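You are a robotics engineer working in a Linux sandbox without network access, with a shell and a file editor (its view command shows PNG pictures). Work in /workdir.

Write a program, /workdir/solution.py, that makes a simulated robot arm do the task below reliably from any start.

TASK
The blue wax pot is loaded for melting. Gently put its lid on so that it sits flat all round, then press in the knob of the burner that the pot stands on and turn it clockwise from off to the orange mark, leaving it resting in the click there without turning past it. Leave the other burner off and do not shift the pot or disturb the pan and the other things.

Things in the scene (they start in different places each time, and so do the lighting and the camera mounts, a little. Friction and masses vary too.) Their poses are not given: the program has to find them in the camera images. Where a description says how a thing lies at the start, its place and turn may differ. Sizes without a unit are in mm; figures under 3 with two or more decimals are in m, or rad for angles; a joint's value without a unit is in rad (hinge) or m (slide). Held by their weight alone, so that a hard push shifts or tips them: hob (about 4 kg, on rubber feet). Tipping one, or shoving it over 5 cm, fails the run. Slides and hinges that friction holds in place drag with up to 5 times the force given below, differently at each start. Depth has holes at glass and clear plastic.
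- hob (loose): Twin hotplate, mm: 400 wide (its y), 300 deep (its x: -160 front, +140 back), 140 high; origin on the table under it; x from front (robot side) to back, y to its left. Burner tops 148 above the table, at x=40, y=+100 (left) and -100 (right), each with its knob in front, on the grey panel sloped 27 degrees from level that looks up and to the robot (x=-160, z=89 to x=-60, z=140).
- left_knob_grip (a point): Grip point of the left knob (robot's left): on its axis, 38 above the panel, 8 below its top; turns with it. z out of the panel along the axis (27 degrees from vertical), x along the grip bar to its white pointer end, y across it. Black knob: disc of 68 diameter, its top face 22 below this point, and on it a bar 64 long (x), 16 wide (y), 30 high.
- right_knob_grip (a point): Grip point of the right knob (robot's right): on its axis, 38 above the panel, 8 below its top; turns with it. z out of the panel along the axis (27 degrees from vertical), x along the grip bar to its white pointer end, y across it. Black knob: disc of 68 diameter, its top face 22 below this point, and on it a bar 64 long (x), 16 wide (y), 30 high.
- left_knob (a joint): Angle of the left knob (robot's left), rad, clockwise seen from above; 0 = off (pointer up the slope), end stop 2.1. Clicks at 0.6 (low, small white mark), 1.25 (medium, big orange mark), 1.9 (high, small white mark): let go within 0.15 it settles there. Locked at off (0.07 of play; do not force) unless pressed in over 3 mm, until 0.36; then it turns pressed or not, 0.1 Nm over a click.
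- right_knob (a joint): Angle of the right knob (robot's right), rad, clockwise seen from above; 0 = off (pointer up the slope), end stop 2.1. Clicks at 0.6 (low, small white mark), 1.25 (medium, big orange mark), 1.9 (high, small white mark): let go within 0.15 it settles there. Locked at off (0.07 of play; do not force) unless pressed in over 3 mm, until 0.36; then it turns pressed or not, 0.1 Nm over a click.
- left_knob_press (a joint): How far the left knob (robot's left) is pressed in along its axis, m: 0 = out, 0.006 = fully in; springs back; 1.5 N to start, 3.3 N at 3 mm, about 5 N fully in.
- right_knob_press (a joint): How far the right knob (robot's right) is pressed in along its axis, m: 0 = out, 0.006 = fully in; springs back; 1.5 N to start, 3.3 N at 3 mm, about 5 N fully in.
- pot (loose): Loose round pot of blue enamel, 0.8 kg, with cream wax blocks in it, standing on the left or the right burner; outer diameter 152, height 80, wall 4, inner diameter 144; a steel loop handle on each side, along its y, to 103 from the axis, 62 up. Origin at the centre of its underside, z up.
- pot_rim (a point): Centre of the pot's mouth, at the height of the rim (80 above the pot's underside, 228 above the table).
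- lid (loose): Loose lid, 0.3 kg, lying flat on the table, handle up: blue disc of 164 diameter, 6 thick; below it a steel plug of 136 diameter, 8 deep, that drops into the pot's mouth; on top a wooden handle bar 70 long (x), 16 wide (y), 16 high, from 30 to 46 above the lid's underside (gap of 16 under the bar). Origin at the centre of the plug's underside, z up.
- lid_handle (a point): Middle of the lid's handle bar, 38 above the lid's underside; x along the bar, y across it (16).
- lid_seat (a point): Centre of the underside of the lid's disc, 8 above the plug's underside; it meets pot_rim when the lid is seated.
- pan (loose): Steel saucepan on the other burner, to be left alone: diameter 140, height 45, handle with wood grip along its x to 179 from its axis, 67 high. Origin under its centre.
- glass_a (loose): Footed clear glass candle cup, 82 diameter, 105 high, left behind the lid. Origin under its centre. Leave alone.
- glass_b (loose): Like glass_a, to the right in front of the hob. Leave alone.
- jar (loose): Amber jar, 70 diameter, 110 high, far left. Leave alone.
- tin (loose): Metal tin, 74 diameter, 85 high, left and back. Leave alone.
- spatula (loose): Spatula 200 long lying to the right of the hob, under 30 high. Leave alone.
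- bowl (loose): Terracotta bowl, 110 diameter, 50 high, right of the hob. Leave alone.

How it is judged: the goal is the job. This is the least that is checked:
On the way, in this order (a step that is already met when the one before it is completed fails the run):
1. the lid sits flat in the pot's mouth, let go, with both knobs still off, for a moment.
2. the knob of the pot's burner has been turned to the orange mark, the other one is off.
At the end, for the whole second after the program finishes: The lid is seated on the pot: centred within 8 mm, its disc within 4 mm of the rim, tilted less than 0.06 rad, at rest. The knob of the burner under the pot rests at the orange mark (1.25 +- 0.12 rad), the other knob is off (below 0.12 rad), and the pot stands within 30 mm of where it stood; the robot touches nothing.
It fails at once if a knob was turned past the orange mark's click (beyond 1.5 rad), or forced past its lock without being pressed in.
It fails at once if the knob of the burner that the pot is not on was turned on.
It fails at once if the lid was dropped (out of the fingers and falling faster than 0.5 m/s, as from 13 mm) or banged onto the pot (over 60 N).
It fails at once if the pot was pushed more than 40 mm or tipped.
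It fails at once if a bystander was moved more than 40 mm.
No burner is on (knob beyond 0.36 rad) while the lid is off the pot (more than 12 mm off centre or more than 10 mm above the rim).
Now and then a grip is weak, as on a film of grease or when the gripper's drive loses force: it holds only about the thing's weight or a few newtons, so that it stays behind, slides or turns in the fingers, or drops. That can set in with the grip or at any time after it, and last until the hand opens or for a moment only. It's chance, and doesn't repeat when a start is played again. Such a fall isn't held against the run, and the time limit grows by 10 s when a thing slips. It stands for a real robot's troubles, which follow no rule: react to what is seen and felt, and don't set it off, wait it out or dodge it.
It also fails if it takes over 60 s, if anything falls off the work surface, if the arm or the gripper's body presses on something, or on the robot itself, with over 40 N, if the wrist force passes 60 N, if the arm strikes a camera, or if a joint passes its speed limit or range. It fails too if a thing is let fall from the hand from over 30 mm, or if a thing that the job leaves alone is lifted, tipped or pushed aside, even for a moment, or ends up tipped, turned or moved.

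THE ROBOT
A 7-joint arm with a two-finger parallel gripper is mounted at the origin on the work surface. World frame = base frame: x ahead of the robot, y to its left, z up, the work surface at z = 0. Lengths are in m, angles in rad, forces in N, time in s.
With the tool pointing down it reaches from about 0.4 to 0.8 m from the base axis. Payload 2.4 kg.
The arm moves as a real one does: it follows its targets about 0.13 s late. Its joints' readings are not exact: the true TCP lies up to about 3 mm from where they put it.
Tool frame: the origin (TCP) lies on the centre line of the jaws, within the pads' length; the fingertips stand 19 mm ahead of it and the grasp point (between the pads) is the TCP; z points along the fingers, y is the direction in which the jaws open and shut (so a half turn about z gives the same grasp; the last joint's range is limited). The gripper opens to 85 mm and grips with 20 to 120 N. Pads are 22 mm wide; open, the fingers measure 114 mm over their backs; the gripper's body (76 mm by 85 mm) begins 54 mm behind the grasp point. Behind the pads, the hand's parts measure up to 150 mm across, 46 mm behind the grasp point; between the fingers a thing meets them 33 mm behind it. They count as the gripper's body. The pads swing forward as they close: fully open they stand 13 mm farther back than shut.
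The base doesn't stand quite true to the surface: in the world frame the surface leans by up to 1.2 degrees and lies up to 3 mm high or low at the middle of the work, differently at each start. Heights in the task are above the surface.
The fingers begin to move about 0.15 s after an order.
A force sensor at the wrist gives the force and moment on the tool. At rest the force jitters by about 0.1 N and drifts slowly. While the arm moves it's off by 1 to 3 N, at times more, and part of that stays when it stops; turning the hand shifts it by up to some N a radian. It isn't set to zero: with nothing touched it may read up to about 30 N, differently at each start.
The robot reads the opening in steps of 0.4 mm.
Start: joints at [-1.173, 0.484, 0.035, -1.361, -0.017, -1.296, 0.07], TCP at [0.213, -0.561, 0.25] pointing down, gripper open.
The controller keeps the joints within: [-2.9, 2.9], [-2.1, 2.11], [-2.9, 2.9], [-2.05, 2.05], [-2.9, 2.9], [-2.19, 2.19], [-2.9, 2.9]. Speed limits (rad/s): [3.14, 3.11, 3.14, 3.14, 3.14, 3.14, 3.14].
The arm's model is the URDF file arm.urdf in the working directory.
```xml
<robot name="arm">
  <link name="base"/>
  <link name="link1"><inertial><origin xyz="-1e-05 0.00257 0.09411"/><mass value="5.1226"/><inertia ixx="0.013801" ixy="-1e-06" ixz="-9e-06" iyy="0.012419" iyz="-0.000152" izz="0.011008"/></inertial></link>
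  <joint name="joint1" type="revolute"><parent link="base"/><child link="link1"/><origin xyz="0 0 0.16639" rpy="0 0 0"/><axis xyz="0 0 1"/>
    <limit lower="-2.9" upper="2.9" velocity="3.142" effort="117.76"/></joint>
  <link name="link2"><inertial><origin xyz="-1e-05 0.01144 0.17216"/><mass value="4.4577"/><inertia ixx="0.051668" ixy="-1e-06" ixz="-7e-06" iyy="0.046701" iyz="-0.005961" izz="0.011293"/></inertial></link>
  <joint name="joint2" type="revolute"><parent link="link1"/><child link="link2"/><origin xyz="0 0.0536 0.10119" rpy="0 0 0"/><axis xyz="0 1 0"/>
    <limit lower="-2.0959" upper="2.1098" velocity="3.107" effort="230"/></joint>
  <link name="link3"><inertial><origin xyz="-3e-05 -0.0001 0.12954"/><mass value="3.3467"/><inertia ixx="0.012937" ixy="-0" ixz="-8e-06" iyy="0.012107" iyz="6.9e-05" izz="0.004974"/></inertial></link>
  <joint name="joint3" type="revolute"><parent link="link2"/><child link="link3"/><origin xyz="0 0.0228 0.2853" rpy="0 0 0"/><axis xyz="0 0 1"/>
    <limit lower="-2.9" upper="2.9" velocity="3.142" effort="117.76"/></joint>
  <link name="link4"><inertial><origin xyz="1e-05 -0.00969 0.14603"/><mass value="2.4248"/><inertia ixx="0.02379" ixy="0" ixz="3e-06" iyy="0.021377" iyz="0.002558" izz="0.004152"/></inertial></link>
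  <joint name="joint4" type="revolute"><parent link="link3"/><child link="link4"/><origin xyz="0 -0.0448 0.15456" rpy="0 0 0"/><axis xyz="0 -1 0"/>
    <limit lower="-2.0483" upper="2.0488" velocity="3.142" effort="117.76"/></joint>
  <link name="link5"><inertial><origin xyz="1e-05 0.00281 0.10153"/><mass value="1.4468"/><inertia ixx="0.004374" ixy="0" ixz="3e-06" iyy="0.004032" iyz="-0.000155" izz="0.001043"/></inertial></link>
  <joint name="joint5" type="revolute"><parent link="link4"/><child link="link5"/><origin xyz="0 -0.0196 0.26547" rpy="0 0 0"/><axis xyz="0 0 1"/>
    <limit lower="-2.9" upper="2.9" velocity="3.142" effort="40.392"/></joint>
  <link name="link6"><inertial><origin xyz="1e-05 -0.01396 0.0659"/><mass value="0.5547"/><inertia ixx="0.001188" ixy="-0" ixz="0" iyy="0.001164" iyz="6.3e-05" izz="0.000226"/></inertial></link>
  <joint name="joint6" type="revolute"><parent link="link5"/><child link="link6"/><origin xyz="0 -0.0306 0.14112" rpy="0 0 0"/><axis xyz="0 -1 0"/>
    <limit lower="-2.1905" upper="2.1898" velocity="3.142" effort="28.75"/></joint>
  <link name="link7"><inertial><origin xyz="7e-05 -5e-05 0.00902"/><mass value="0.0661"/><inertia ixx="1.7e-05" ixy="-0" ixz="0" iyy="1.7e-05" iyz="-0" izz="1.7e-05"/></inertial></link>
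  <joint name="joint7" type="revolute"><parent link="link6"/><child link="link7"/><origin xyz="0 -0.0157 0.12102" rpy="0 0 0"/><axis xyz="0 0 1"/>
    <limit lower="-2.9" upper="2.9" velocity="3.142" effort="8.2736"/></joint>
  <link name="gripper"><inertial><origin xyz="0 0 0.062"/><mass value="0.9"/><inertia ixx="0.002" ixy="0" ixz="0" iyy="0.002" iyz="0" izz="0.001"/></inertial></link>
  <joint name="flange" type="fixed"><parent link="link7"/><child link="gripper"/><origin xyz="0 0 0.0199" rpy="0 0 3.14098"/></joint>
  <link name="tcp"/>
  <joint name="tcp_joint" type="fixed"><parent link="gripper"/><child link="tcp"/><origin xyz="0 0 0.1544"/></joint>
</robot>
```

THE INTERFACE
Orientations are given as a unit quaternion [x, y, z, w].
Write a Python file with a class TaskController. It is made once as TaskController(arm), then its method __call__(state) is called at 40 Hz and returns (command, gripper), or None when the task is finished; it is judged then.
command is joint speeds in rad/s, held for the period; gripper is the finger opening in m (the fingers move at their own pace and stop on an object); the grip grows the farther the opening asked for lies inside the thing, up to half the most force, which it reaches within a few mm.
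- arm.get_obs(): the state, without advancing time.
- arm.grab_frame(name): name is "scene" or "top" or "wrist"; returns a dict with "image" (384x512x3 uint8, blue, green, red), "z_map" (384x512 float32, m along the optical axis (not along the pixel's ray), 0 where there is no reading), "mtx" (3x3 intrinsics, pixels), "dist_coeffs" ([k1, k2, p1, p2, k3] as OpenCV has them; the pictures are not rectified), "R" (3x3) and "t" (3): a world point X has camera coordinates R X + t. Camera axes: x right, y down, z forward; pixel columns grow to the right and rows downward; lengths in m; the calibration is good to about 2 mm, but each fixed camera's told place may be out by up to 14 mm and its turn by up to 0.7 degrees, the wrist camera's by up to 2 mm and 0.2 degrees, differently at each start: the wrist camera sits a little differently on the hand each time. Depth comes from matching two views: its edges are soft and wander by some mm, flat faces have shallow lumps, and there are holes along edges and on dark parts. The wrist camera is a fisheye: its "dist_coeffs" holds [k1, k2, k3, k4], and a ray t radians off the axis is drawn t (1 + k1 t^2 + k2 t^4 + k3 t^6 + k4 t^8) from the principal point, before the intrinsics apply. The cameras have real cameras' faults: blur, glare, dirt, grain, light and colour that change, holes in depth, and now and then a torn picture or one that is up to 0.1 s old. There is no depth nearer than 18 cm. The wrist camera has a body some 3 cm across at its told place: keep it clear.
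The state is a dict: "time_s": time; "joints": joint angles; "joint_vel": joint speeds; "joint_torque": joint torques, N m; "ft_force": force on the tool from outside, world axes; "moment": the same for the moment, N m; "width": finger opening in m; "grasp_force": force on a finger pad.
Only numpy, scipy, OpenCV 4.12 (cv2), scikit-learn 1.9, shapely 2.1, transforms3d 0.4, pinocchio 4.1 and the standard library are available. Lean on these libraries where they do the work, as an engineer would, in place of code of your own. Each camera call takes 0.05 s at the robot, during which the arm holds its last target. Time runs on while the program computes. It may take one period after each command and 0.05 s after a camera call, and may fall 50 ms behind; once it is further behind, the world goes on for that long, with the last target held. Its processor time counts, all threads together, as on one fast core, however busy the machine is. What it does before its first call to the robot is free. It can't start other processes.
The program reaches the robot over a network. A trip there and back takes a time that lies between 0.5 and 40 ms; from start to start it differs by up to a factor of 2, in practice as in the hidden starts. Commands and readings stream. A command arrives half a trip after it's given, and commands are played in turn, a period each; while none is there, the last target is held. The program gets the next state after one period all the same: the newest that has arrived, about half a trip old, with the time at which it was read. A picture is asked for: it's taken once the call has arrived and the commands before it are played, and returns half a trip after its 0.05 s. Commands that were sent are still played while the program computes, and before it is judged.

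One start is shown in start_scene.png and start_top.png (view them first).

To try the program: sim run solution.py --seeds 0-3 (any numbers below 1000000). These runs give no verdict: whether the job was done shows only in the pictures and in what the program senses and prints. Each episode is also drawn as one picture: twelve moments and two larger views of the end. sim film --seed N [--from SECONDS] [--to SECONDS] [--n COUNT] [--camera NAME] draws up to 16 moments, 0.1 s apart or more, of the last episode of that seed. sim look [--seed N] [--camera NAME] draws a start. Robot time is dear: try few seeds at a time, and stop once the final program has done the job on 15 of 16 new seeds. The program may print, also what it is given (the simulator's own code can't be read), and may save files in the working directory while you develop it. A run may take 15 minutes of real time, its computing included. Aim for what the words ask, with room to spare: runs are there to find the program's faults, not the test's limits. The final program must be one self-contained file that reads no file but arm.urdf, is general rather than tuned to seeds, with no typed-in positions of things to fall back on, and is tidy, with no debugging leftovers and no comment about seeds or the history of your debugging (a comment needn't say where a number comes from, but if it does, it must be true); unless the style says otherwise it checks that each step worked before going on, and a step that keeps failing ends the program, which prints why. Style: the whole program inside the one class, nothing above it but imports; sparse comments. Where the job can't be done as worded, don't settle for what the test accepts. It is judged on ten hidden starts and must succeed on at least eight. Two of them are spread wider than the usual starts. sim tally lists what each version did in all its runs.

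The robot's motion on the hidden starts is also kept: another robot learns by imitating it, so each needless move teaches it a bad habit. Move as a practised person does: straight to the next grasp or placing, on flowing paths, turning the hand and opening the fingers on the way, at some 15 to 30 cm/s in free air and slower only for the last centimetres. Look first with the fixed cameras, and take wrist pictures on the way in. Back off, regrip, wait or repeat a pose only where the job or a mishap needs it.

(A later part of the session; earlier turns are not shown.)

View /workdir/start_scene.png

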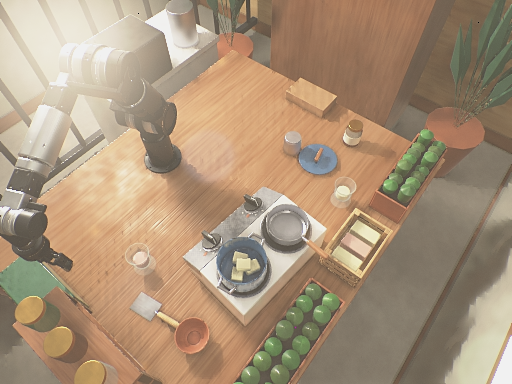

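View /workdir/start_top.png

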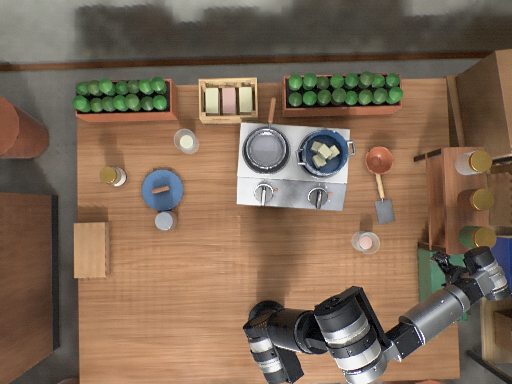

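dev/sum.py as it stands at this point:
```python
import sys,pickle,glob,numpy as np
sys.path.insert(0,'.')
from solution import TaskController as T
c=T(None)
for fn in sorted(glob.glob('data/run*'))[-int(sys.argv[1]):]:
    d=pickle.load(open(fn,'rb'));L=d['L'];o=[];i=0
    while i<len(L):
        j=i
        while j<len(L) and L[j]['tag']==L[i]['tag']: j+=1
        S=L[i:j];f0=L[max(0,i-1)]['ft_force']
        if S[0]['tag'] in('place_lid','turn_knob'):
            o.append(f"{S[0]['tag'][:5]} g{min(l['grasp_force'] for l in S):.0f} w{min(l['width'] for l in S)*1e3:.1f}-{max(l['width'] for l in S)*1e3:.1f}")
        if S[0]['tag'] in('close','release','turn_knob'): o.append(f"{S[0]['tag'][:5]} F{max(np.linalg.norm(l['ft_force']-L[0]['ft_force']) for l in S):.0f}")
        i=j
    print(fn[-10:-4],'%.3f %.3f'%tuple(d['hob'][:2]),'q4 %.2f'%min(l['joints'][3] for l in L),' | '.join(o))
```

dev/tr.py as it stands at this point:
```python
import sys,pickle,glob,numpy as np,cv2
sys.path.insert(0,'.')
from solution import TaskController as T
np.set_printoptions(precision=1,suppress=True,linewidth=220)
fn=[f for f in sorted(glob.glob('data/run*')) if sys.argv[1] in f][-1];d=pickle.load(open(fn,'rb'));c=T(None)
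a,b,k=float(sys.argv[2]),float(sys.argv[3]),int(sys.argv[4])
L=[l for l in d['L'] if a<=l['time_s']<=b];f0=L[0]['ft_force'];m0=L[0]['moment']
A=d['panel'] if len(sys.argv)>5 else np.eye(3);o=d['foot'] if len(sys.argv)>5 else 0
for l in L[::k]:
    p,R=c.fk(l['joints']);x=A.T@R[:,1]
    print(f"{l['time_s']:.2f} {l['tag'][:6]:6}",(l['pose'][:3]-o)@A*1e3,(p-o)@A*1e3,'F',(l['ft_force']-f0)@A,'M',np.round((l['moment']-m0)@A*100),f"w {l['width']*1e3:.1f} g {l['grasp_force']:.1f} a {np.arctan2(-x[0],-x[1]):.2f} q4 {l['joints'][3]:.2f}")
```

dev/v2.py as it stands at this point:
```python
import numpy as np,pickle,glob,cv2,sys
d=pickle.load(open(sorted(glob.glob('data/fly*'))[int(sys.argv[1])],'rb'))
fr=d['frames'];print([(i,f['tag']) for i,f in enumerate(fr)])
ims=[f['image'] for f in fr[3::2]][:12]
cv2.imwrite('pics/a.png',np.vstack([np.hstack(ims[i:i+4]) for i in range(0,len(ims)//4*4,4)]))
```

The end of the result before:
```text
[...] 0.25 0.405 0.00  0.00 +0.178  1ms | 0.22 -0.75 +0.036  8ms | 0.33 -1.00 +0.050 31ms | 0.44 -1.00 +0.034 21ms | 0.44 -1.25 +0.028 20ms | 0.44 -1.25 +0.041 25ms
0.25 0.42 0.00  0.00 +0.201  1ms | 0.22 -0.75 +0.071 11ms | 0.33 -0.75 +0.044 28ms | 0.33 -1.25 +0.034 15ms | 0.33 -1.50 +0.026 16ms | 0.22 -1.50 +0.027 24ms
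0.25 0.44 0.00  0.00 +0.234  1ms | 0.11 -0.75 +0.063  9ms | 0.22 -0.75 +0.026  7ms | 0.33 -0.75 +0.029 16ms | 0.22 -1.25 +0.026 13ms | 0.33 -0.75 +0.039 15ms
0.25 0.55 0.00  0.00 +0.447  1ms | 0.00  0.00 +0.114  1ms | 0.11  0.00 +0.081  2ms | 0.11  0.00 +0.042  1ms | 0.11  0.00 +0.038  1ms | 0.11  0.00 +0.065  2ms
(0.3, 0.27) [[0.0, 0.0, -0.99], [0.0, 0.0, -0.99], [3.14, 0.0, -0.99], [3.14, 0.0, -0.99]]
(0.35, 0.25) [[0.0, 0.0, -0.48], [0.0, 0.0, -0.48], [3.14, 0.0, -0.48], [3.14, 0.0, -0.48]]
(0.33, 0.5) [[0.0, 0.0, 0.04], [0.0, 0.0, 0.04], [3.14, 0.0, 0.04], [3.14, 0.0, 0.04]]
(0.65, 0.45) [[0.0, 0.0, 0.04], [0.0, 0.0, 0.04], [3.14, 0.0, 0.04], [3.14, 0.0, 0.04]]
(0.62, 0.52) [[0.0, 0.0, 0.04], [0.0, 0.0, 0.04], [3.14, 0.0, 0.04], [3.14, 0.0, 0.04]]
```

```bash
cd /workdir; sim run solution.py --seeds 100-115 | grep -v 'printed' | cut -c1-150
```

```text
seed 100: ran (22.37 s, 0.31 s of it while the program computed)
  peaks (forces smoothed over 0.04 s; joint_speed as a share of its limit): {'wrist_N': 14.65, 'joint_speed': 0.38}
    6.8 s: the lid slipped out of the fingers
    Done: the lid is seated and the knob rests at the orange mark.
seed 101: ran (22.95 s, 0.33 s of it while the program computed)
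  peaks (forces smoothed over 0.04 s; joint_speed as a share of its limit): {'wrist_N': 20.01, 'joint_speed': 0.29}
    17.9 s: the knob resists turning
    Done: the lid is seated and the knob rests at the orange mark.
seed 102: ran (18.41 s, 0.28 s of it while the program computed)
  peaks (forces smoothed over 0.04 s; joint_speed as a share of its limit): {'wrist_N': 23.67, 'joint_speed': 0.26}
    Done: the lid is seated and the knob rests at the orange mark.
seed 103: ran (18.47 s, 0.32 s of it while the program computed)
  peaks (forces smoothed over 0.04 s; joint_speed as a share of its limit): {'wrist_N': 20.2, 'joint_speed': 0.3}
    Done: the lid is seated and the knob rests at the orange mark.
seed 104: ran (18.81 s, 0.29 s of it while the program computed)
  peaks (forces smoothed over 0.04 s; joint_speed as a share of its limit): {'wrist_N': 17.26, 'joint_speed': 0.29}
    Done: the lid is seated and the knob rests at the orange mark.
seed 105: ran (19.07 s, 0.27 s of it while the program computed)
  peaks (forces smoothed over 0.04 s; joint_speed as a share of its limit): {'wrist_N': 22.87, 'joint_speed': 0.3}
    Done: the lid is seated and the knob rests at the orange mark.
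seed 106: ran (19.16 s, 0.29 s of it while the program computed)
  peaks (forces smoothed over 0.04 s; joint_speed as a share of its limit): {'wrist_N': 14.43, 'joint_speed': 0.38}
    Done: the lid is seated and the knob rests at the orange mark.
seed 107: ran (22.42 s, 0.21 s of it while the program computed)
  peaks (forces smoothed over 0.04 s; joint_speed as a share of its limit): {'wrist_N': 25.25, 'joint_speed': 0.26}
    6.5 s: the lid slipped out of the fingers
    Done: the lid is seated and the knob rests at the orange mark.
seed 108: ran (18.53 s, 0.32 s of it while the program computed)
  peaks (forces smoothed over 0.04 s; joint_speed as a share of its limit): {'wrist_N': 13.41, 'joint_speed': 0.25}
    Done: the lid is seated and the knob rests at the orange mark.
seed 109: ran (18.12 s, 0.36 s of it while the program computed)
  peaks (forces smoothed over 0.04 s; joint_speed as a share of its limit): {'wrist_N': 12.4, 'joint_speed': 0.28}
    Done: the lid is seated and the knob rests at the orange mark.
seed 110: ran (18.63 s, 0.27 s of it while the program computed)
  peaks (forces smoothed over 0.04 s; joint_speed as a share of its limit): {'wrist_N': 14.77, 'joint_speed': 0.27}
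    Done: the lid is seated and the knob rests at the orange mark.
seed 111: ran (18.67 s, 0.33 s of it while the program computed)
  peaks (forces smoothed over 0.04 s; joint_speed as a share of its limit): {'wrist_N': 18.85, 'joint_speed': 0.31}
    Done: the lid is seated and the knob rests at the orange mark.
seed 112: ran (18.93 s, 0.27 s of it while the program computed)
  peaks (forces smoothed over 0.04 s; joint_speed as a share of its limit): {'wrist_N': 20.42, 'joint_speed': 0.29}
    Done: the lid is seated and the knob rests at the orange mark.
seed 113: ran (18.98 s, 0.47 s of it while the program computed)
  peaks (forces smoothed over 0.04 s; joint_speed as a share of its limit): {'wrist_N': 23.27, 'joint_speed': 0.35}
    Done: the lid is seated and the knob rests at the orange mark.
seed 114: ran (19.67 s, 0.26 s of it while the program computed)
  peaks (forces smoothed over 0.04 s; joint_speed as a share of its limit): {'wrist_N': 23.81, 'joint_speed': 0.4}
    Done: the lid is seated and the knob rests at the orange mark.
seed 115: ran (18.72 s, 0.32 s of it while the program computed)
  peaks (forces smoothed over 0.04 s; joint_speed as a share of its limit): {'wrist_N': 33.33, 'joint_speed': 0.3}
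    Done: the lid is seated and the knob rests at the orange mark.
seed 100 drawn, picture: /workdir/pics/film_54_100.png
seed 101 drawn, picture: /workdir/pics/film_54_101.png
seed 102 drawn, picture: /workdir/pics/film_54_102.png
seed 103 drawn, picture: /workdir/pics/film_54_103.png
seed 104 drawn, picture: /workdir/pics/film_54_104.png
seed 105 drawn, picture: /workdir/pics/film_54_105.png
seed 106 drawn, picture: /workdir/pics/film_54_106.png
seed 107 drawn, picture: /workdir/pics/film_54_107.png
seed 108 drawn, picture: /workdir/pics/film_54_108.png
seed 109 drawn, picture: /workdir/pics/film_54_109.png
seed 110 drawn, picture: /workdir/pics/film_54_110.png
seed 111 drawn, picture: /workdir/pics/film_54_111.png
seed 112 drawn, picture: /workdir/pics/film_54_112.png
seed 113 drawn, picture: /workdir/pics/film_54_113.png
seed 114 drawn, picture: /workdir/pics/film_54_114.png
seed 115 drawn, picture: /workdir/pics/film_54_115.png
16 run
```

```bash
cd /workdir; python - <<'E'
import cv2,numpy as np
t=[]
for s in range(100,116):
    im=cv2.imread(f'pics/film_54_{s}.png');a=cv2.resize(im[800:1000,130:370],(240,200));b=cv2.resize(im[760:960,690:1110],(400,200));x=np.hstack([a,b]);cv2.putText(x,str(s),(5,20),0,.7,(0,255,255),2);t.append(x)
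t+=[t[0]*0]*2
cv2.imwrite('pics/a.png',np.vstack([np.hstack(t[i:i+3]) for i in range(0,18,3)]))
E
python dev/mk.py 0; sim run dev/run.py --seeds 101 | cut -c1-150;sim run dev/run.py --seeds 115 | cut -c1-150; python dev/sum.py 2
```

View /workdir/pics/a.png

```text
seed 101: ran (22.96 s, 0.31 s of it while the program computed)
  peaks (forces smoothed over 0.04 s; joint_speed as a share of its limit): {'wrist_N': 19.9, 'joint_speed': 0.29}
  printed:
    17.9 s: the knob resists turning
    Done: the lid is seated and the knob rests at the orange mark.
    /workdir/data/run1799217162.98.pkl 0.603_-0.027 lean/swivel 0.11000000000000001 -0.5
seed 101 drawn, picture: /workdir/pics/film_55_101.png
1 run
seed 115: ran (18.71 s, 0.31 s of it while the program computed)
  peaks (forces smoothed over 0.04 s; joint_speed as a share of its limit): {'wrist_N': 33.06, 'joint_speed': 0.3}
  printed:
    Done: the lid is seated and the knob rests at the orange mark.
    /workdir/data/run1799217202.19.pkl 0.612_-0.138 lean/swivel 0.11000000000000001 -0.5
seed 115 drawn, picture: /workdir/pics/film_56_115.png
1 run
162.98 0.603 -0.027 q4 -1.97 close F18 | place g59 w15.0-15.0 | relea F12 | close F2 | turn_ g63 w15.0-15.0 | turn_ F21 | relea F5 | close F5 | turn_ g63 w15.0-15.0 | turn_ F4 | relea F3
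202.19 0.612 -0.138 q4 -2.02 close F17 | place g59 w15.0-15.0 | relea F13 | close F3 | turn_ g63 w15.0-15.0 | turn_ F36 | relea F7
```

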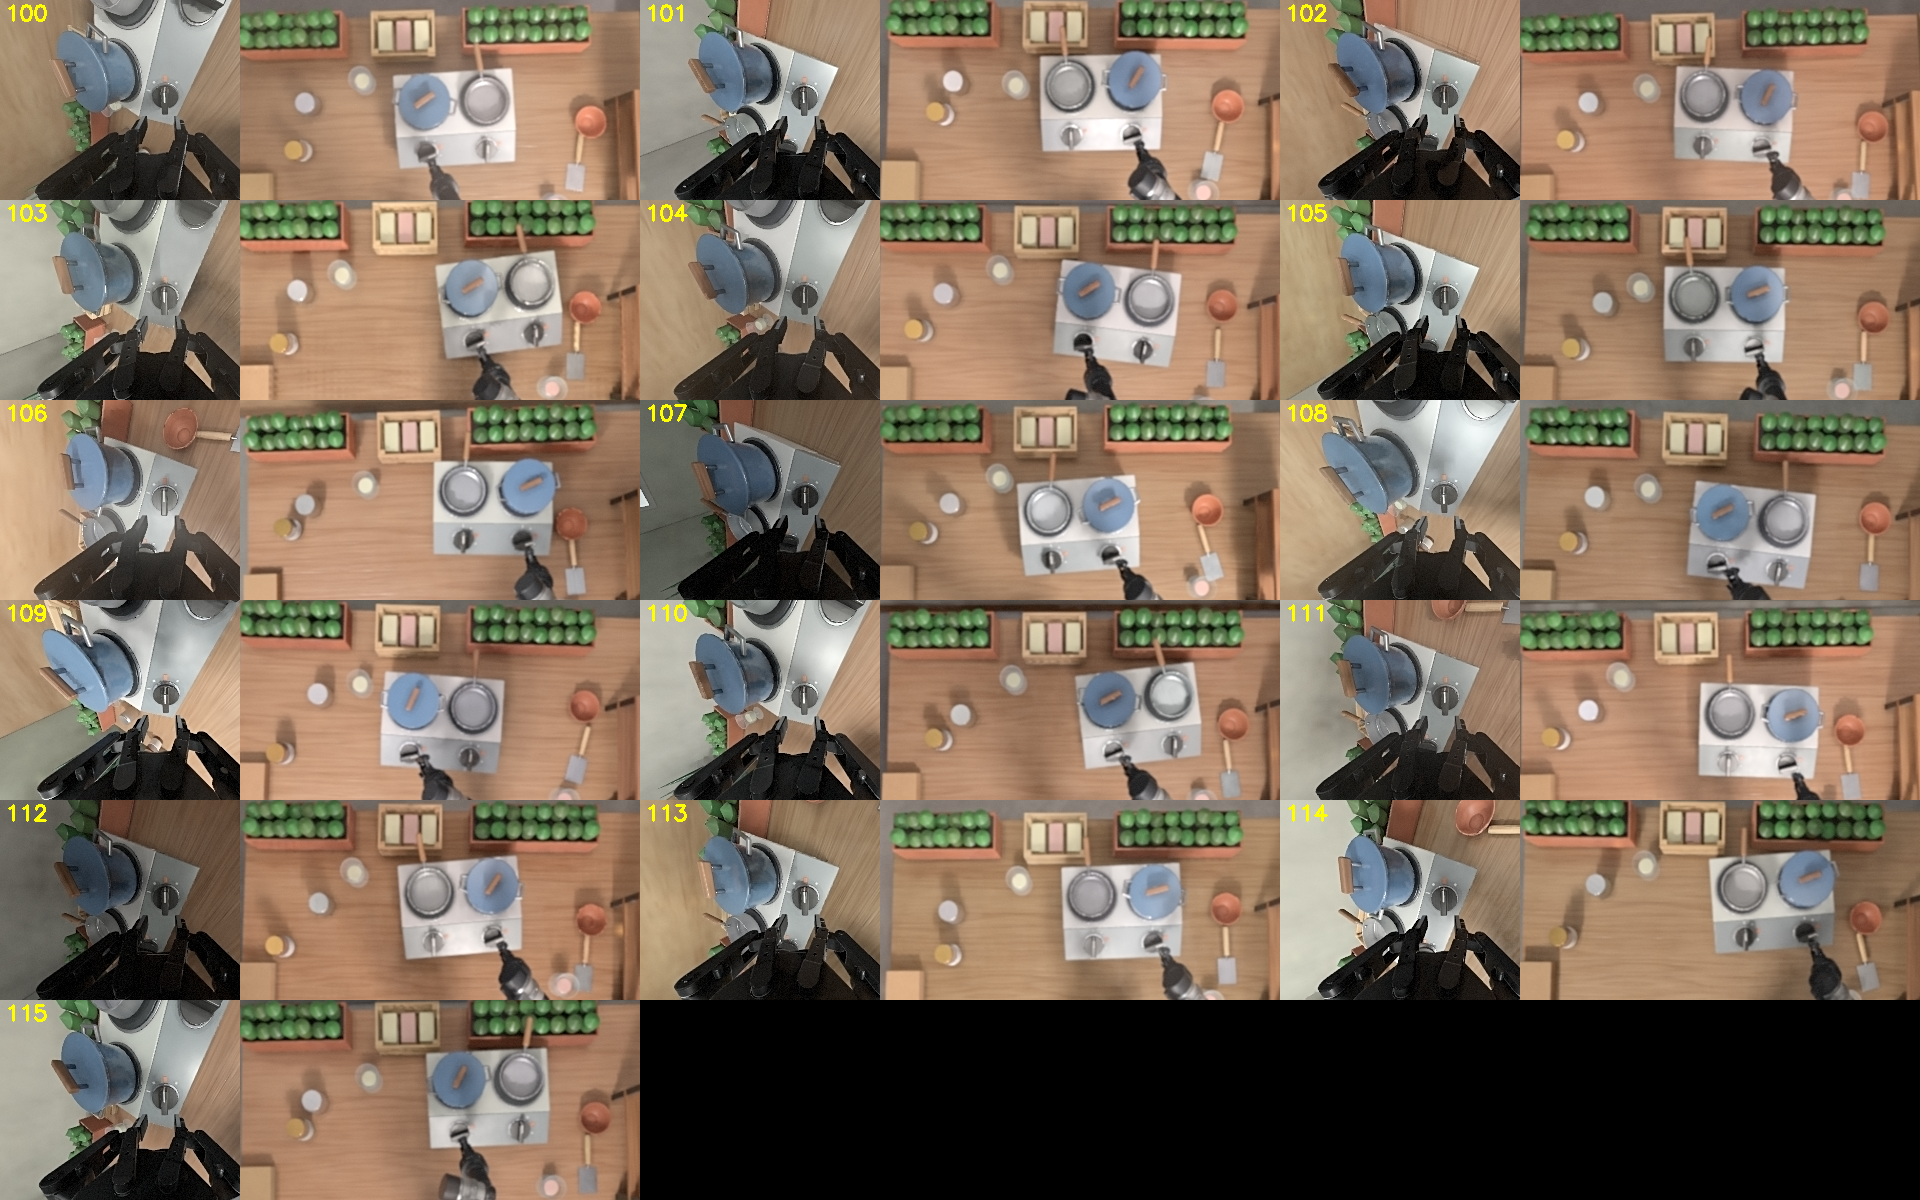

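```bash
cd /workdir; python - <<'E'
import pickle,glob
for k in ('162.98','202.19'):
    d=pickle.load(open(glob.glob(f'data/run*{k}*')[0],'rb'));print(k);print('\n'.join(e for e in d['ev'] if 'knob' in e))
E
python dev/tr.py 162.98 14.2 16.8 2 k; echo; python dev/tr.py 202.19 13.8 16.3 2 k
```

```text
162.98
2.18 reach_lid fit_knob [[497.7, -130.4, 114.7], [-473.2, -3.8, 881.8], 40.1] 8ms
2.57 reach_lid fit_knob [[498.2, -131.1, 115.1], [-464.6, -2.6, 885.5], 24.1] 4ms
11.44 >reach_knob
12.17 reach_knob lid_seated True 4ms
13.12 reach_knob fit_knob [[497.5, -131.3, 114.4], [-464.3, -3.5, 885.7], 26.9] 8ms
13.39 reach_knob fit_knob [[497.4, -131.3, 114.1], [-467.1, -3.0, 884.2], 18.8] 8ms
13.68 reach_knob fit_knob [[498.1, -131.3, 114.6], [-469.3, -4.8, 883.0], 13.7] 8ms
14.47 >turn_knob
   turn_knob -> the knob resists turning
16.47 >leave_knob
17.69 leave_knob fit_knob [[497.9, -131.2, 114.6], [-468.9, -5.7, 883.2], 1066.4] 7ms
17.80 leave_knob fit_knob [[497.7, -131.1, 114.6], [-467.6, -6.3, 883.9], 1067.8] 8ms
17.92 leave_knob fit_knob [[497.8, -131.1, 114.5], [-466.6, -6.5, 884.5], 1062.5] 12ms
   leave_knob -> 1.0664194453453901
17.92 >reach_knob
18.18 reach_knob fit_knob [[497.7, -131.3, 114.5], [-466.5, -5.8, 884.5], 1073.6] 10ms
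18.45 reach_knob fit_knob [[498.1, -131.7, 114.8], [-468.4, -6.8, 883.5], 1111.2] 8ms
19.14 >turn_knob
20.37 >leave_knob
21.59 leave_knob fit_knob [[497.8, -131.2, 114.6], [-470.2, -8.1, 882.6], 1257.9] 8ms
   leave_knob -> 1.2579012171308452
202.19
2.50 reach_lid fit_knob [[509.1, -42.6, 113.1], [-452.4, 0.1, 891.8], -8.8] 8ms
2.88 reach_lid fit_knob [[508.1, -41.8, 113.1], [-448.4, 0.3, 893.9], 2.7] 4ms
10.95 >reach_knob
11.68 reach_knob lid_seated True 0ms
12.57 reach_knob fit_knob [[509.3, -40.3, 113.1], [-446.5, -4.6, 894.8], 12.3] 4ms
12.83 reach_knob fit_knob [[508.9, -40.4, 112.8], [-449.8, -6.5, 893.1], 4.5] 8ms
13.10 reach_knob fit_knob [[509.3, -40.4, 113.2], [-449.8, -3.5, 893.1], 22.8] 8ms
13.92 >turn_knob
16.12 >leave_knob
17.34 leave_knob fit_knob [[508.3, -42.5, 112.5], [-448.0, -1.9, 894.0], 1258.1] 8ms
   leave_knob -> 1.2581047566818675
14.22 reach_ [ 0.6  0.3 42.7] [ 3.6  1.1 55.4] F [0. 0. 0.] M [0. 0. 0.] w 42.0 g 0.0 a 0.00 q4 -1.96
14.27 reach_ [ 0.3  0.3 40.1] [ 2.7  1.1 51.1] F [ 0.3 -0.2  0.8] M [-2.  0.  0.] w 42.0 g 0.0 a 0.00 q4 -1.96
14.32 reach_ [ 0.   0.3 37.9] [ 1.9  1.1 47.3] F [ 0.4 -0.6 -0. ] M [-0.  1.  2.] w 42.0 g 0.0 a 0.00 q4 -1.96
14.37 reach_ [-0.2  0.3 36. ] [ 1.1  1.1 44. ] F [ 0.5 -0.9 -0.3] M [-1.  3. -1.] w 42.0 g 0.0 a 0.00 q4 -1.96
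14.42 reach_ [-0.3  0.3 34.8] [ 0.3  1.  41.2] F [ 1.  -0.6  0.2] M [-0.  0.  0.] w 42.0 g 0.0 a 0.00 q4 -1.96
14.47 close  [-0.3  0.3 34.7] [-0.2  0.8 38.8] F [ 0.  -0.7  0.4] M [-1. -0. -1.] w 42.0 g 0.0 a 0.00 q4 -1.96
14.52 close  [-0.3  0.3 34.7] [-0.4  0.6 37. ] F [ 0.4 -0.3 -0.1] M [1. 1. 1.] w 42.0 g 0.0 a 0.00 q4 -1.96
14.57 close  [-0.3  0.3 34.7] [-0.5  0.5 35.7] F [ 0.1 -0.2  0.5] M [-2.  2.  0.] w 42.0 g 0.0 a 0.00 q4 -1.96
14.62 close  [-0.3  0.3 34.7] [-0.5  0.4 35.2] F [ 0.3 -0.3  0.4] M [-1. -1.  3.] w 42.0 g 0.0 a 0.00 q4 -1.96
14.67 close  [-0.3  0.3 34.7] [-0.4  0.3 35. ] F [ 0.4 -0.6  0.7] M [-1.  1.  1.] w 37.3 g 0.2 a 0.00 q4 -1.96
14.72 close  [-0.3  0.3 34.7] [-0.3  0.3 35. ] F [ 0.1 -0.7  1.4] M [-1.  2.  2.] w 30.0 g 0.5 a 0.00 q4 -1.96
14.77 close  [-0.3  0.3 34.7] [-0.2  0.2 35.1] F [ 0.3 -0.4  1.6] M [0. 0. 1.] w 22.3 g 0.6 a 0.00 q4 -1.96
14.82 close  [-0.3  0.3 34.7] [-0.1  0.1 35.1] F [ 0.3 -1.7  1.8] M [-20.   4.  -2.] w 15.4 g 40.9 a 0.00 q4 -1.96
14.87 turn_k [-0.3  0.3 34.2] [-0.1  0.1 35.1] F [ 0.3 -0.1  2. ] M [ 7.  3. -7.] w 15.0 g 62.7 a 0.01 q4 -1.96
14.92 turn_k [-0.3  0.3 33.2] [-0.1  0.1 35.1] F [ 0.2 -0.3  2.2] M [ 1.  8. -6.] w 15.0 g 62.7 a 0.01 q4 -1.96
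14.97 turn_k [-0.3  0.3 32.2] [-0.1  0.1 35. ] F [ 0.3 -0.7  2.2] M [-10.   6.  -3.] w 15.0 g 62.8 a 0.01 q4 -1.96
15.02 turn_k [-0.3  0.3 31.4] [-0.1  0.1 34.5] F [ 0.2 -0.6  2.3] M [-10.  10.  -4.] w 15.0 g 62.8 a 0.01 q4 -1.96
15.07 turn_k [-0.3  0.3 30.7] [-0.1  0.1 33.6] F [ 0.5 -0.8  2.9] M [-3.  8. -6.] w 15.0 g 62.8 a 0.01 q4 -1.96
15.12 turn_k [-0.3  0.3 30.1] [-0.1  0.1 32.7] F [ 0.9 -0.6  3.5] M [ 2.  3. -5.] w 15.0 g 62.9 a 0.01 q4 -1.96
15.17 turn_k [-0.3  0.3 29.6] [-0.1  0.1 31.8] F [ 0.9 -0.2  3.7] M [ 9. -2. -6.] w 15.0 g 63.1 a 0.01 q4 -1.96
15.22 turn_k [-0.3  0.2 29.3] [-0.1  0.1 31. ] F [ 0.9 -0.   4. ] M [12. -5. -6.] w 15.0 g 63.2 a 0.01 q4 -1.96
15.27 turn_k [-0.3  0.3 29.6] [-0.1  0.1 30.4] F [ 1.   0.3 11.9] M [21.  9. -7.] w 15.0 g 64.2 a 0.01 q4 -1.96
15.32 turn_k [-0.3  0.3 30. ] [-0.1  0.  30.2] F [-0.2  2.5 20.4] M [ 63.  50. -13.] w 15.0 g 65.6 a 0.01 q4 -1.96
15.37 turn_k [-0.3  0.3 30.5] [-0.1 -0.  30.1] F [-0.3  3.  20.6] M [ 72.  49. -11.] w 15.0 g 65.7 a 0.01 q4 -1.96
15.42 turn_k [-0.3  0.3 30.9] [-0.1 -0.  30.2] F [ 0.4  2.9 20. ] M [69. 38. -7.] w 15.0 g 65.6 a 0.01 q4 -1.96
15.47 turn_k [-0.3  0.3 31.3] [-0.1 -0.  30.2] F [ 1.4  3.1 17.9] M [76. 18.  2.] w 15.0 g 65.3 a 0.01 q4 -1.96
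15.52 turn_k [-0.3  0.3 31.4] [-0.1  0.  30.4] F [ 1.6  2.4 11.2] M [62.  7.  3.] w 15.0 g 64.5 a 0.02 q4 -1.96
15.57 turn_k [-0.3  0.3 31.4] [-0.1  0.1 30.5] F [1.5 2.1 5.5] M [ 58. -15.   5.] w 15.0 g 63.6 a 0.04 q4 -1.96
15.62 turn_k [-0.3  0.3 31.3] [-0.1  0.1 30.6] F [1.7 2.  4.2] M [ 53. -21.   7.] w 15.0 g 63.4 a 0.06 q4 -1.96
15.67 turn_k [-0.3  0.3 31.3] [-0.1  0.1 30.8] F [1.2 1.4 4. ] M [ 49. -14.   7.] w 15.0 g 63.3 a 0.09 q4 -1.96
15.72 turn_k [-0.3  0.3 31.2] [-0.1  0.1 31. ] F [0.9 1.4 4.1] M [44. -3. 12.] w 15.0 g 63.2 a 0.13 q4 -1.95
15.77 turn_k [-0.3  0.3 31.1] [-0.1  0.1 31.2] F [-0.1  1.8  4. ] M [43.  3. 12.] w 15.0 g 63.1 a 0.17 q4 -1.95
15.82 turn_k [-0.3  0.3 31.1] [-0.1  0.2 31.3] F [0.3 1.2 3.8] M [47.  2. 15.] w 15.0 g 63.1 a 0.21 q4 -1.95
15.87 turn_k [-0.3  0.3 31. ] [-0.1  0.2 31.3] F [0.1 1.4 4.5] M [43. -1. 25.] w 15.0 g 63.1 a 0.26 q4 -1.95
15.92 turn_k [-0.3  0.3 30.9] [-0.1  0.2 31.2] F [0.4 1.7 4.3] M [55. -8. 29.] w 15.0 g 63.1 a 0.31 q4 -1.95
15.97 turn_k [-0.3  0.3 31.7] [-0.1  0.2 31.1] F [0.4 1.5 4.5] M [59. -9. 27.] w 15.0 g 63.1 a 0.37 q4 -1.95
16.02 turn_k [-0.3  0.3 32.4] [-0.1  0.2 31.1] F [-0.   2.   2.9] M [ 65. -16.  26.] w 15.0 g 63.1 a 0.42 q4 -1.95
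16.07 turn_k [-0.3  0.3 33.2] [-0.1  0.3 31.2] F [0.8 2.7 4.1] M [ 76. -26.  23.] w 15.0 g 63.0 a 0.48 q4 -1.95
16.12 turn_k [-0.3  0.3 33.9] [-0.1  0.3 31.4] F [3.1 2.8 4. ] M [ 92. -54.  24.] w 15.0 g 63.0 a 0.54 q4 -1.95
16.17 turn_k [-0.3  0.3 34.7] [-0.1  0.3 31.7] F [2.7 2.9 3.4] M [ 88. -56.  29.] w 15.0 g 63.0 a 0.60 q4 -1.94
16.22 turn_k [-0.3  0.4 34.7] [-0.   0.3 32.3] F [2.6 3.6 2. ] M [ 91. -41.  45.] w 15.0 g 62.8 a 0.66 q4 -1.94
16.27 turn_k [-0.3  0.4 34.7] [ 0.1  0.3 33. ] F [-0.7  3.   2. ] M [81.  6. 45.] w 15.0 g 62.6 a 0.72 q4 -1.94
16.32 turn_k [-0.3  0.4 34.7] [ 0.2  0.3 33.6] F [-0.7  3.8  2.1] M [84. 10. 47.] w 15.0 g 62.6 a 0.78 q4 -1.95
16.37 turn_k [-0.3  0.4 34.7] [ 0.2  0.4 33.9] F [-0.5  3.7  2.5] M [89.  3. 47.] w 15.0 g 62.6 a 0.84 q4 -1.95
16.42 turn_k [-0.3  0.5 34.7] [ 0.2  0.4 34. ] F [-0.7  3.6  2.8] M [95. -4. 46.] w 15.0 g 62.7 a 0.90 q4 -1.95
16.47 releas [-0.3  0.5 34.7] [ 0.2  0.4 34. ] F [-0.7  3.7  2.6] M [85. -5. 66.] w 15.0 g 62.7 a 0.95 q4 -1.95
16.52 releas [-0.3  0.5 34.7] [ 0.2  0.4 34. ] F [0.3 4.  2.4] M [ 90. -16.  63.] w 15.0 g 62.6 a 1.00 q4 -1.95
16.57 releas [-0.3  0.5 34.7] [ 0.2  0.4 34. ] F [0.3 4.1 2.1] M [101. -27.  60.] w 15.0 g 62.6 a 1.04 q4 -1.95
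16.62 releas [-0.3  0.5 34.7] [ 0.2  0.4 34. ] F [0.4 4.  2.3] M [106. -31.  60.] w 15.0 g 62.6 a 1.06 q4 -1.95
16.67 leave_ [-0.3  0.4 35.1] [-0.  -0.1 34.1] F [-1.5 -1.4  2.1] M [-3. 21. 56.] w 19.6 g 0.9 a 1.08 q4 -1.95
16.72 leave_ [-0.2  0.2 37.3] [-0.2 -0.4 34.2] F [ 0.2 -0.7  0.7] M [ 3. -4. 55.] w 26.9 g 0.3 a 1.08 q4 -1.95
16.77 leave_ [-0.  -0.2 41.2] [-0.2 -0.5 34.4] F [ 0.4 -0.4  0.4] M [  7. -11.  56.] w 34.6 g 0.1 a 1.08 q4 -1.95

13.82 reach_ [ 0.2 -0.  36.5] [ 1.4  0.9 44.7] F [0. 0. 0.] M [0. 0. 0.] w 42.0 g 0.0 a -0.00 q4 -1.99
13.87 reach_ [ 0.  -0.  35.1] [ 0.6  0.7 41.8] F [-0.9  0.1  0.5] M [1. 1. 0.] w 42.0 g 0.0 a -0.00 q4 -1.99
13.92 close  [-0.  -0.  34.9] [ 0.1  0.5 39.4] F [-0.3  0.   0.2] M [-1.  1.  1.] w 42.0 g 0.0 a -0.00 q4 -1.99
13.97 close  [-0.  -0.  34.9] [-0.1  0.3 37.4] F [-0.2 -0.1  0.1] M [-0.  0.  1.] w 42.0 g 0.0 a -0.00 q4 -1.99
14.02 close  [-0.  -0.  34.9] [-0.2  0.2 36.1] F [0.  0.4 1.5] M [12. -3.  0.] w 42.0 g 0.6 a -0.00 q4 -1.99
14.07 close  [-0.  -0.  34.9] [-0.1  0.2 35.5] F [0.  0.9 1.9] M [15.  1.  0.] w 42.0 g 0.7 a -0.00 q4 -1.99
14.12 close  [-0.  -0.  34.9] [ 0.   0.1 35.3] F [ 0.4 -0.4  2.3] M [-7.  3.  1.] w 37.3 g 0.9 a -0.00 q4 -1.98
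14.17 close  [-0.  -0.  34.9] [ 0.2 -0.1 35.3] F [ 0.2 -0.1  2.6] M [-6.  2.  1.] w 30.0 g 1.1 a -0.00 q4 -1.98
14.22 close  [-0.  -0.  34.9] [ 0.2 -0.2 35.3] F [-0.1 -0.3  3. ] M [-5.  2.  1.] w 22.3 g 1.3 a -0.00 q4 -1.98
14.27 close  [-0.  -0.  34.9] [ 0.3 -0.2 35.3] F [ 0.4 -2.1  2.9] M [-42.   3.  -6.] w 15.4 g 41.0 a 0.00 q4 -1.98
14.32 turn_k [-0.  -0.  34.4] [ 0.3 -0.3 35.3] F [-0.2 -0.2  3.3] M [ -1.   6. -10.] w 15.0 g 63.1 a 0.00 q4 -1.98
14.37 turn_k [-0.   0.  33.4] [ 0.3 -0.3 35.3] F [-0.2 -0.6  3.4] M [-15.   7.  -6.] w 15.0 g 63.0 a 0.00 q4 -1.98
14.42 turn_k [-0.   0.  32.4] [ 0.3 -0.3 35.2] F [ 0.2 -0.8  3.5] M [-13.   4.  -7.] w 15.0 g 63.0 a 0.00 q4 -1.98
14.47 turn_k [-0.  -0.  31.5] [ 0.3 -0.3 34.7] F [-0.4 -1.   3.7] M [-19.   9.  -7.] w 15.0 g 63.1 a 0.00 q4 -1.98
14.52 turn_k [-0.   0.  30.8] [ 0.3 -0.3 33.8] F [ 0.2 -0.4  4.6] M [-17.   6.  -7.] w 15.0 g 63.2 a 0.00 q4 -1.98
14.57 turn_k [ 0. -0. 31.] [ 0.3 -0.3 32.9] F [ 0.2  0.3 11.6] M [-6. 16. -7.] w 15.0 g 64.3 a 0.00 q4 -1.98
14.62 turn_k [-0.   0.  31.8] [ 0.4 -0.3 32.3] F [-2.   2.4 32.9] M [ 45. 103. -14.] w 15.0 g 67.4 a 0.00 q4 -1.98
14.67 turn_k [-0.   0.  32.9] [ 0.4 -0.3 32.3] F [-2.3  3.1 35.4] M [ 59. 117. -13.] w 15.0 g 67.9 a 0.00 q4 -1.98
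14.72 turn_k [-0.  0. 34.] [ 0.4 -0.3 32.3] F [-1.9  3.2 33.3] M [ 61. 100.  -9.] w 15.0 g 67.7 a 0.00 q4 -1.98
14.77 turn_k [-0.   0.  34.6] [ 0.4 -0.3 32.5] F [-2.3  1.1 23.8] M [22. 90.  4.] w 15.0 g 66.3 a 0.01 q4 -1.98
14.82 turn_k [-0.   0.  34.7] [ 0.4 -0.3 33. ] F [-2.5  1.4  7.5] M [23. 62.  5.] w 15.0 g 64.0 a 0.02 q4 -1.98
14.87 turn_k [-0.   0.  34.6] [ 0.4 -0.4 33.4] F [-1.9  2.5  4.5] M [39. 34.  3.] w 15.0 g 63.4 a 0.04 q4 -1.98
14.92 turn_k [-0.   0.  34.4] [ 0.3 -0.4 33.7] F [0.1 1.6 3.9] M [31.  9.  3.] w 15.0 g 63.4 a 0.06 q4 -1.98
14.97 turn_k [-0.   0.  34.3] [ 0.3 -0.4 33.9] F [1.2 0.9 4.1] M [ 32. -13.   5.] w 15.0 g 63.4 a 0.09 q4 -1.98
15.02 turn_k [-0.   0.  34.1] [ 0.3 -0.5 33.9] F [0.9 1.  4.1] M [22. -8.  5.] w 15.0 g 63.3 a 0.12 q4 -1.98
15.07 turn_k [-0.  0. 34.] [ 0.3 -0.5 33.9] F [0.5 0.3 3.6] M [12. -0.  6.] w 15.0 g 63.3 a 0.16 q4 -1.98
15.12 turn_k [-0.   0.  33.8] [ 0.3 -0.6 33.9] F [-0.4 -0.3  3.7] M [7. 6. 8.] w 15.0 g 63.3 a 0.21 q4 -1.98
15.17 turn_k [-0.   0.  33.6] [ 0.3 -0.7 33.9] F [ 0.5 -1.   4.1] M [-5. 10. 12.] w 15.0 g 63.3 a 0.26 q4 -1.98
15.22 turn_k [-0.   0.  33.5] [ 0.3 -0.7 33.9] F [-0.2  0.3  3.2] M [-12.  10.  24.] w 15.0 g 63.2 a 0.31 q4 -1.98
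15.27 turn_k [-0.   0.  34.2] [ 0.2 -0.8 33.8] F [-0.5 -1.4  4.5] M [-17.  14.  20.] w 15.0 g 63.3 a 0.36 q4 -1.98
15.32 turn_k [-0.   0.  34.9] [ 0.2 -0.9 33.7] F [-0.8 -0.3  4.8] M [-14.  13.  16.] w 15.0 g 63.4 a 0.42 q4 -1.98
15.37 turn_k [-0.   0.  34.9] [ 0.1 -1.  33.6] F [ 0.5 -0.8  4.3] M [-0. -6.  9.] w 15.0 g 63.4 a 0.48 q4 -1.98
15.42 turn_k [-0.   0.  34.9] [ 0.1 -1.1 33.6] F [-0.3 -0.9  3.5] M [-6. 13.  9.] w 15.0 g 63.3 a 0.54 q4 -1.98
15.47 turn_k [-0.   0.  34.9] [ 0.2 -1.1 33.9] F [-3.3 -2.2  3.3] M [-38.  71.  14.] w 15.0 g 63.2 a 0.60 q4 -1.98
15.52 turn_k [-0.1  0.  34.9] [ 0.2 -1.2 34.1] F [-4.4 -1.8  2.8] M [-44.  69.  31.] w 15.0 g 63.2 a 0.66 q4 -1.98
15.57 turn_k [-0.1  0.  34.9] [ 0.1 -1.3 34.2] F [-4.3 -1.2  3.9] M [-48.  61.  27.] w 15.0 g 63.3 a 0.72 q4 -1.98
15.62 turn_k [-0.1  0.  34.9] [ 0.  -1.3 34.2] F [-3.5 -2.3  3.5] M [-62.  49.  21.] w 15.0 g 63.3 a 0.78 q4 -1.98
15.67 turn_k [-0.1  0.  34.9] [-0.  -1.4 34.2] F [-2.2 -2.9  4.1] M [-63.  57.  20.] w 15.0 g 63.3 a 0.84 q4 -1.98
15.72 turn_k [-0.1  0.  34.9] [-0.1 -1.4 34.3] F [-3.6 -3.7  3.7] M [-62.  59.  15.] w 15.0 g 63.4 a 0.89 q4 -1.98
15.77 turn_k [-0.1 -0.  34.9] [-0.2 -1.5 34.3] F [-3.9 -3.2  3.2] M [-75.  64.  31.] w 15.0 g 63.3 a 0.95 q4 -1.98
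15.82 turn_k [-0.2 -0.  34.9] [-0.3 -1.6 34.2] F [-3.3 -2.9  3.1] M [-67.  59.  29.] w 15.0 g 63.3 a 1.00 q4 -1.99
15.87 turn_k [-0.2 -0.1 34.9] [-0.3 -1.6 34.2] F [-2.9 -3.9  3.6] M [-69.  62.  24.] w 15.0 g 63.3 a 1.05 q4 -1.99
15.92 turn_k [-0.2 -0.1 34.9] [-0.4 -1.6 34.2] F [-3.5 -3.6  4.1] M [-68.  67.  21.] w 15.0 g 63.4 a 1.09 q4 -1.99
15.97 turn_k [-0.2 -0.1 34.9] [-0.4 -1.7 34.2] F [-4.  -2.8  3.6] M [-66.  68.  20.] w 15.0 g 63.4 a 1.13 q4 -1.99
16.02 turn_k [-0.3 -0.1 34.9] [-0.5 -1.7 34.2] F [-4.1 -3.2  3.8] M [-63.  69.  16.] w 15.0 g 63.4 a 1.16 q4 -1.99
16.07 turn_k [-0.3 -0.1 34.9] [-0.5 -1.7 34.2] F [-3.8 -3.1  3.8] M [-62.  71.  14.] w 15.0 g 63.4 a 1.19 q4 -2.00
16.12 releas [-0.3 -0.1 34.9] [-0.6 -1.7 34.2] F [-4.1 -3.4  4. ] M [-64.  71.  11.] w 15.0 g 63.4 a 1.21 q4 -2.00
16.17 releas [-0.3 -0.1 34.9] [-0.6 -1.7 34.3] F [-3.8 -3.2  4.3] M [-60.  71.  10.] w 15.0 g 63.4 a 1.23 q4 -2.00
16.22 releas [-0.3 -0.1 34.9] [-0.6 -1.7 34.3] F [-4.  -3.4  3.9] M [-60.  71.   9.] w 15.0 g 63.4 a 1.24 q4 -2.00
16.27 releas [-0.3 -0.1 34.9] [-0.6 -1.7 34.3] F [-4.2 -3.1  3.7] M [-62.  75.  12.] w 15.0 g 63.3 a 1.24 q4 -2.00
```

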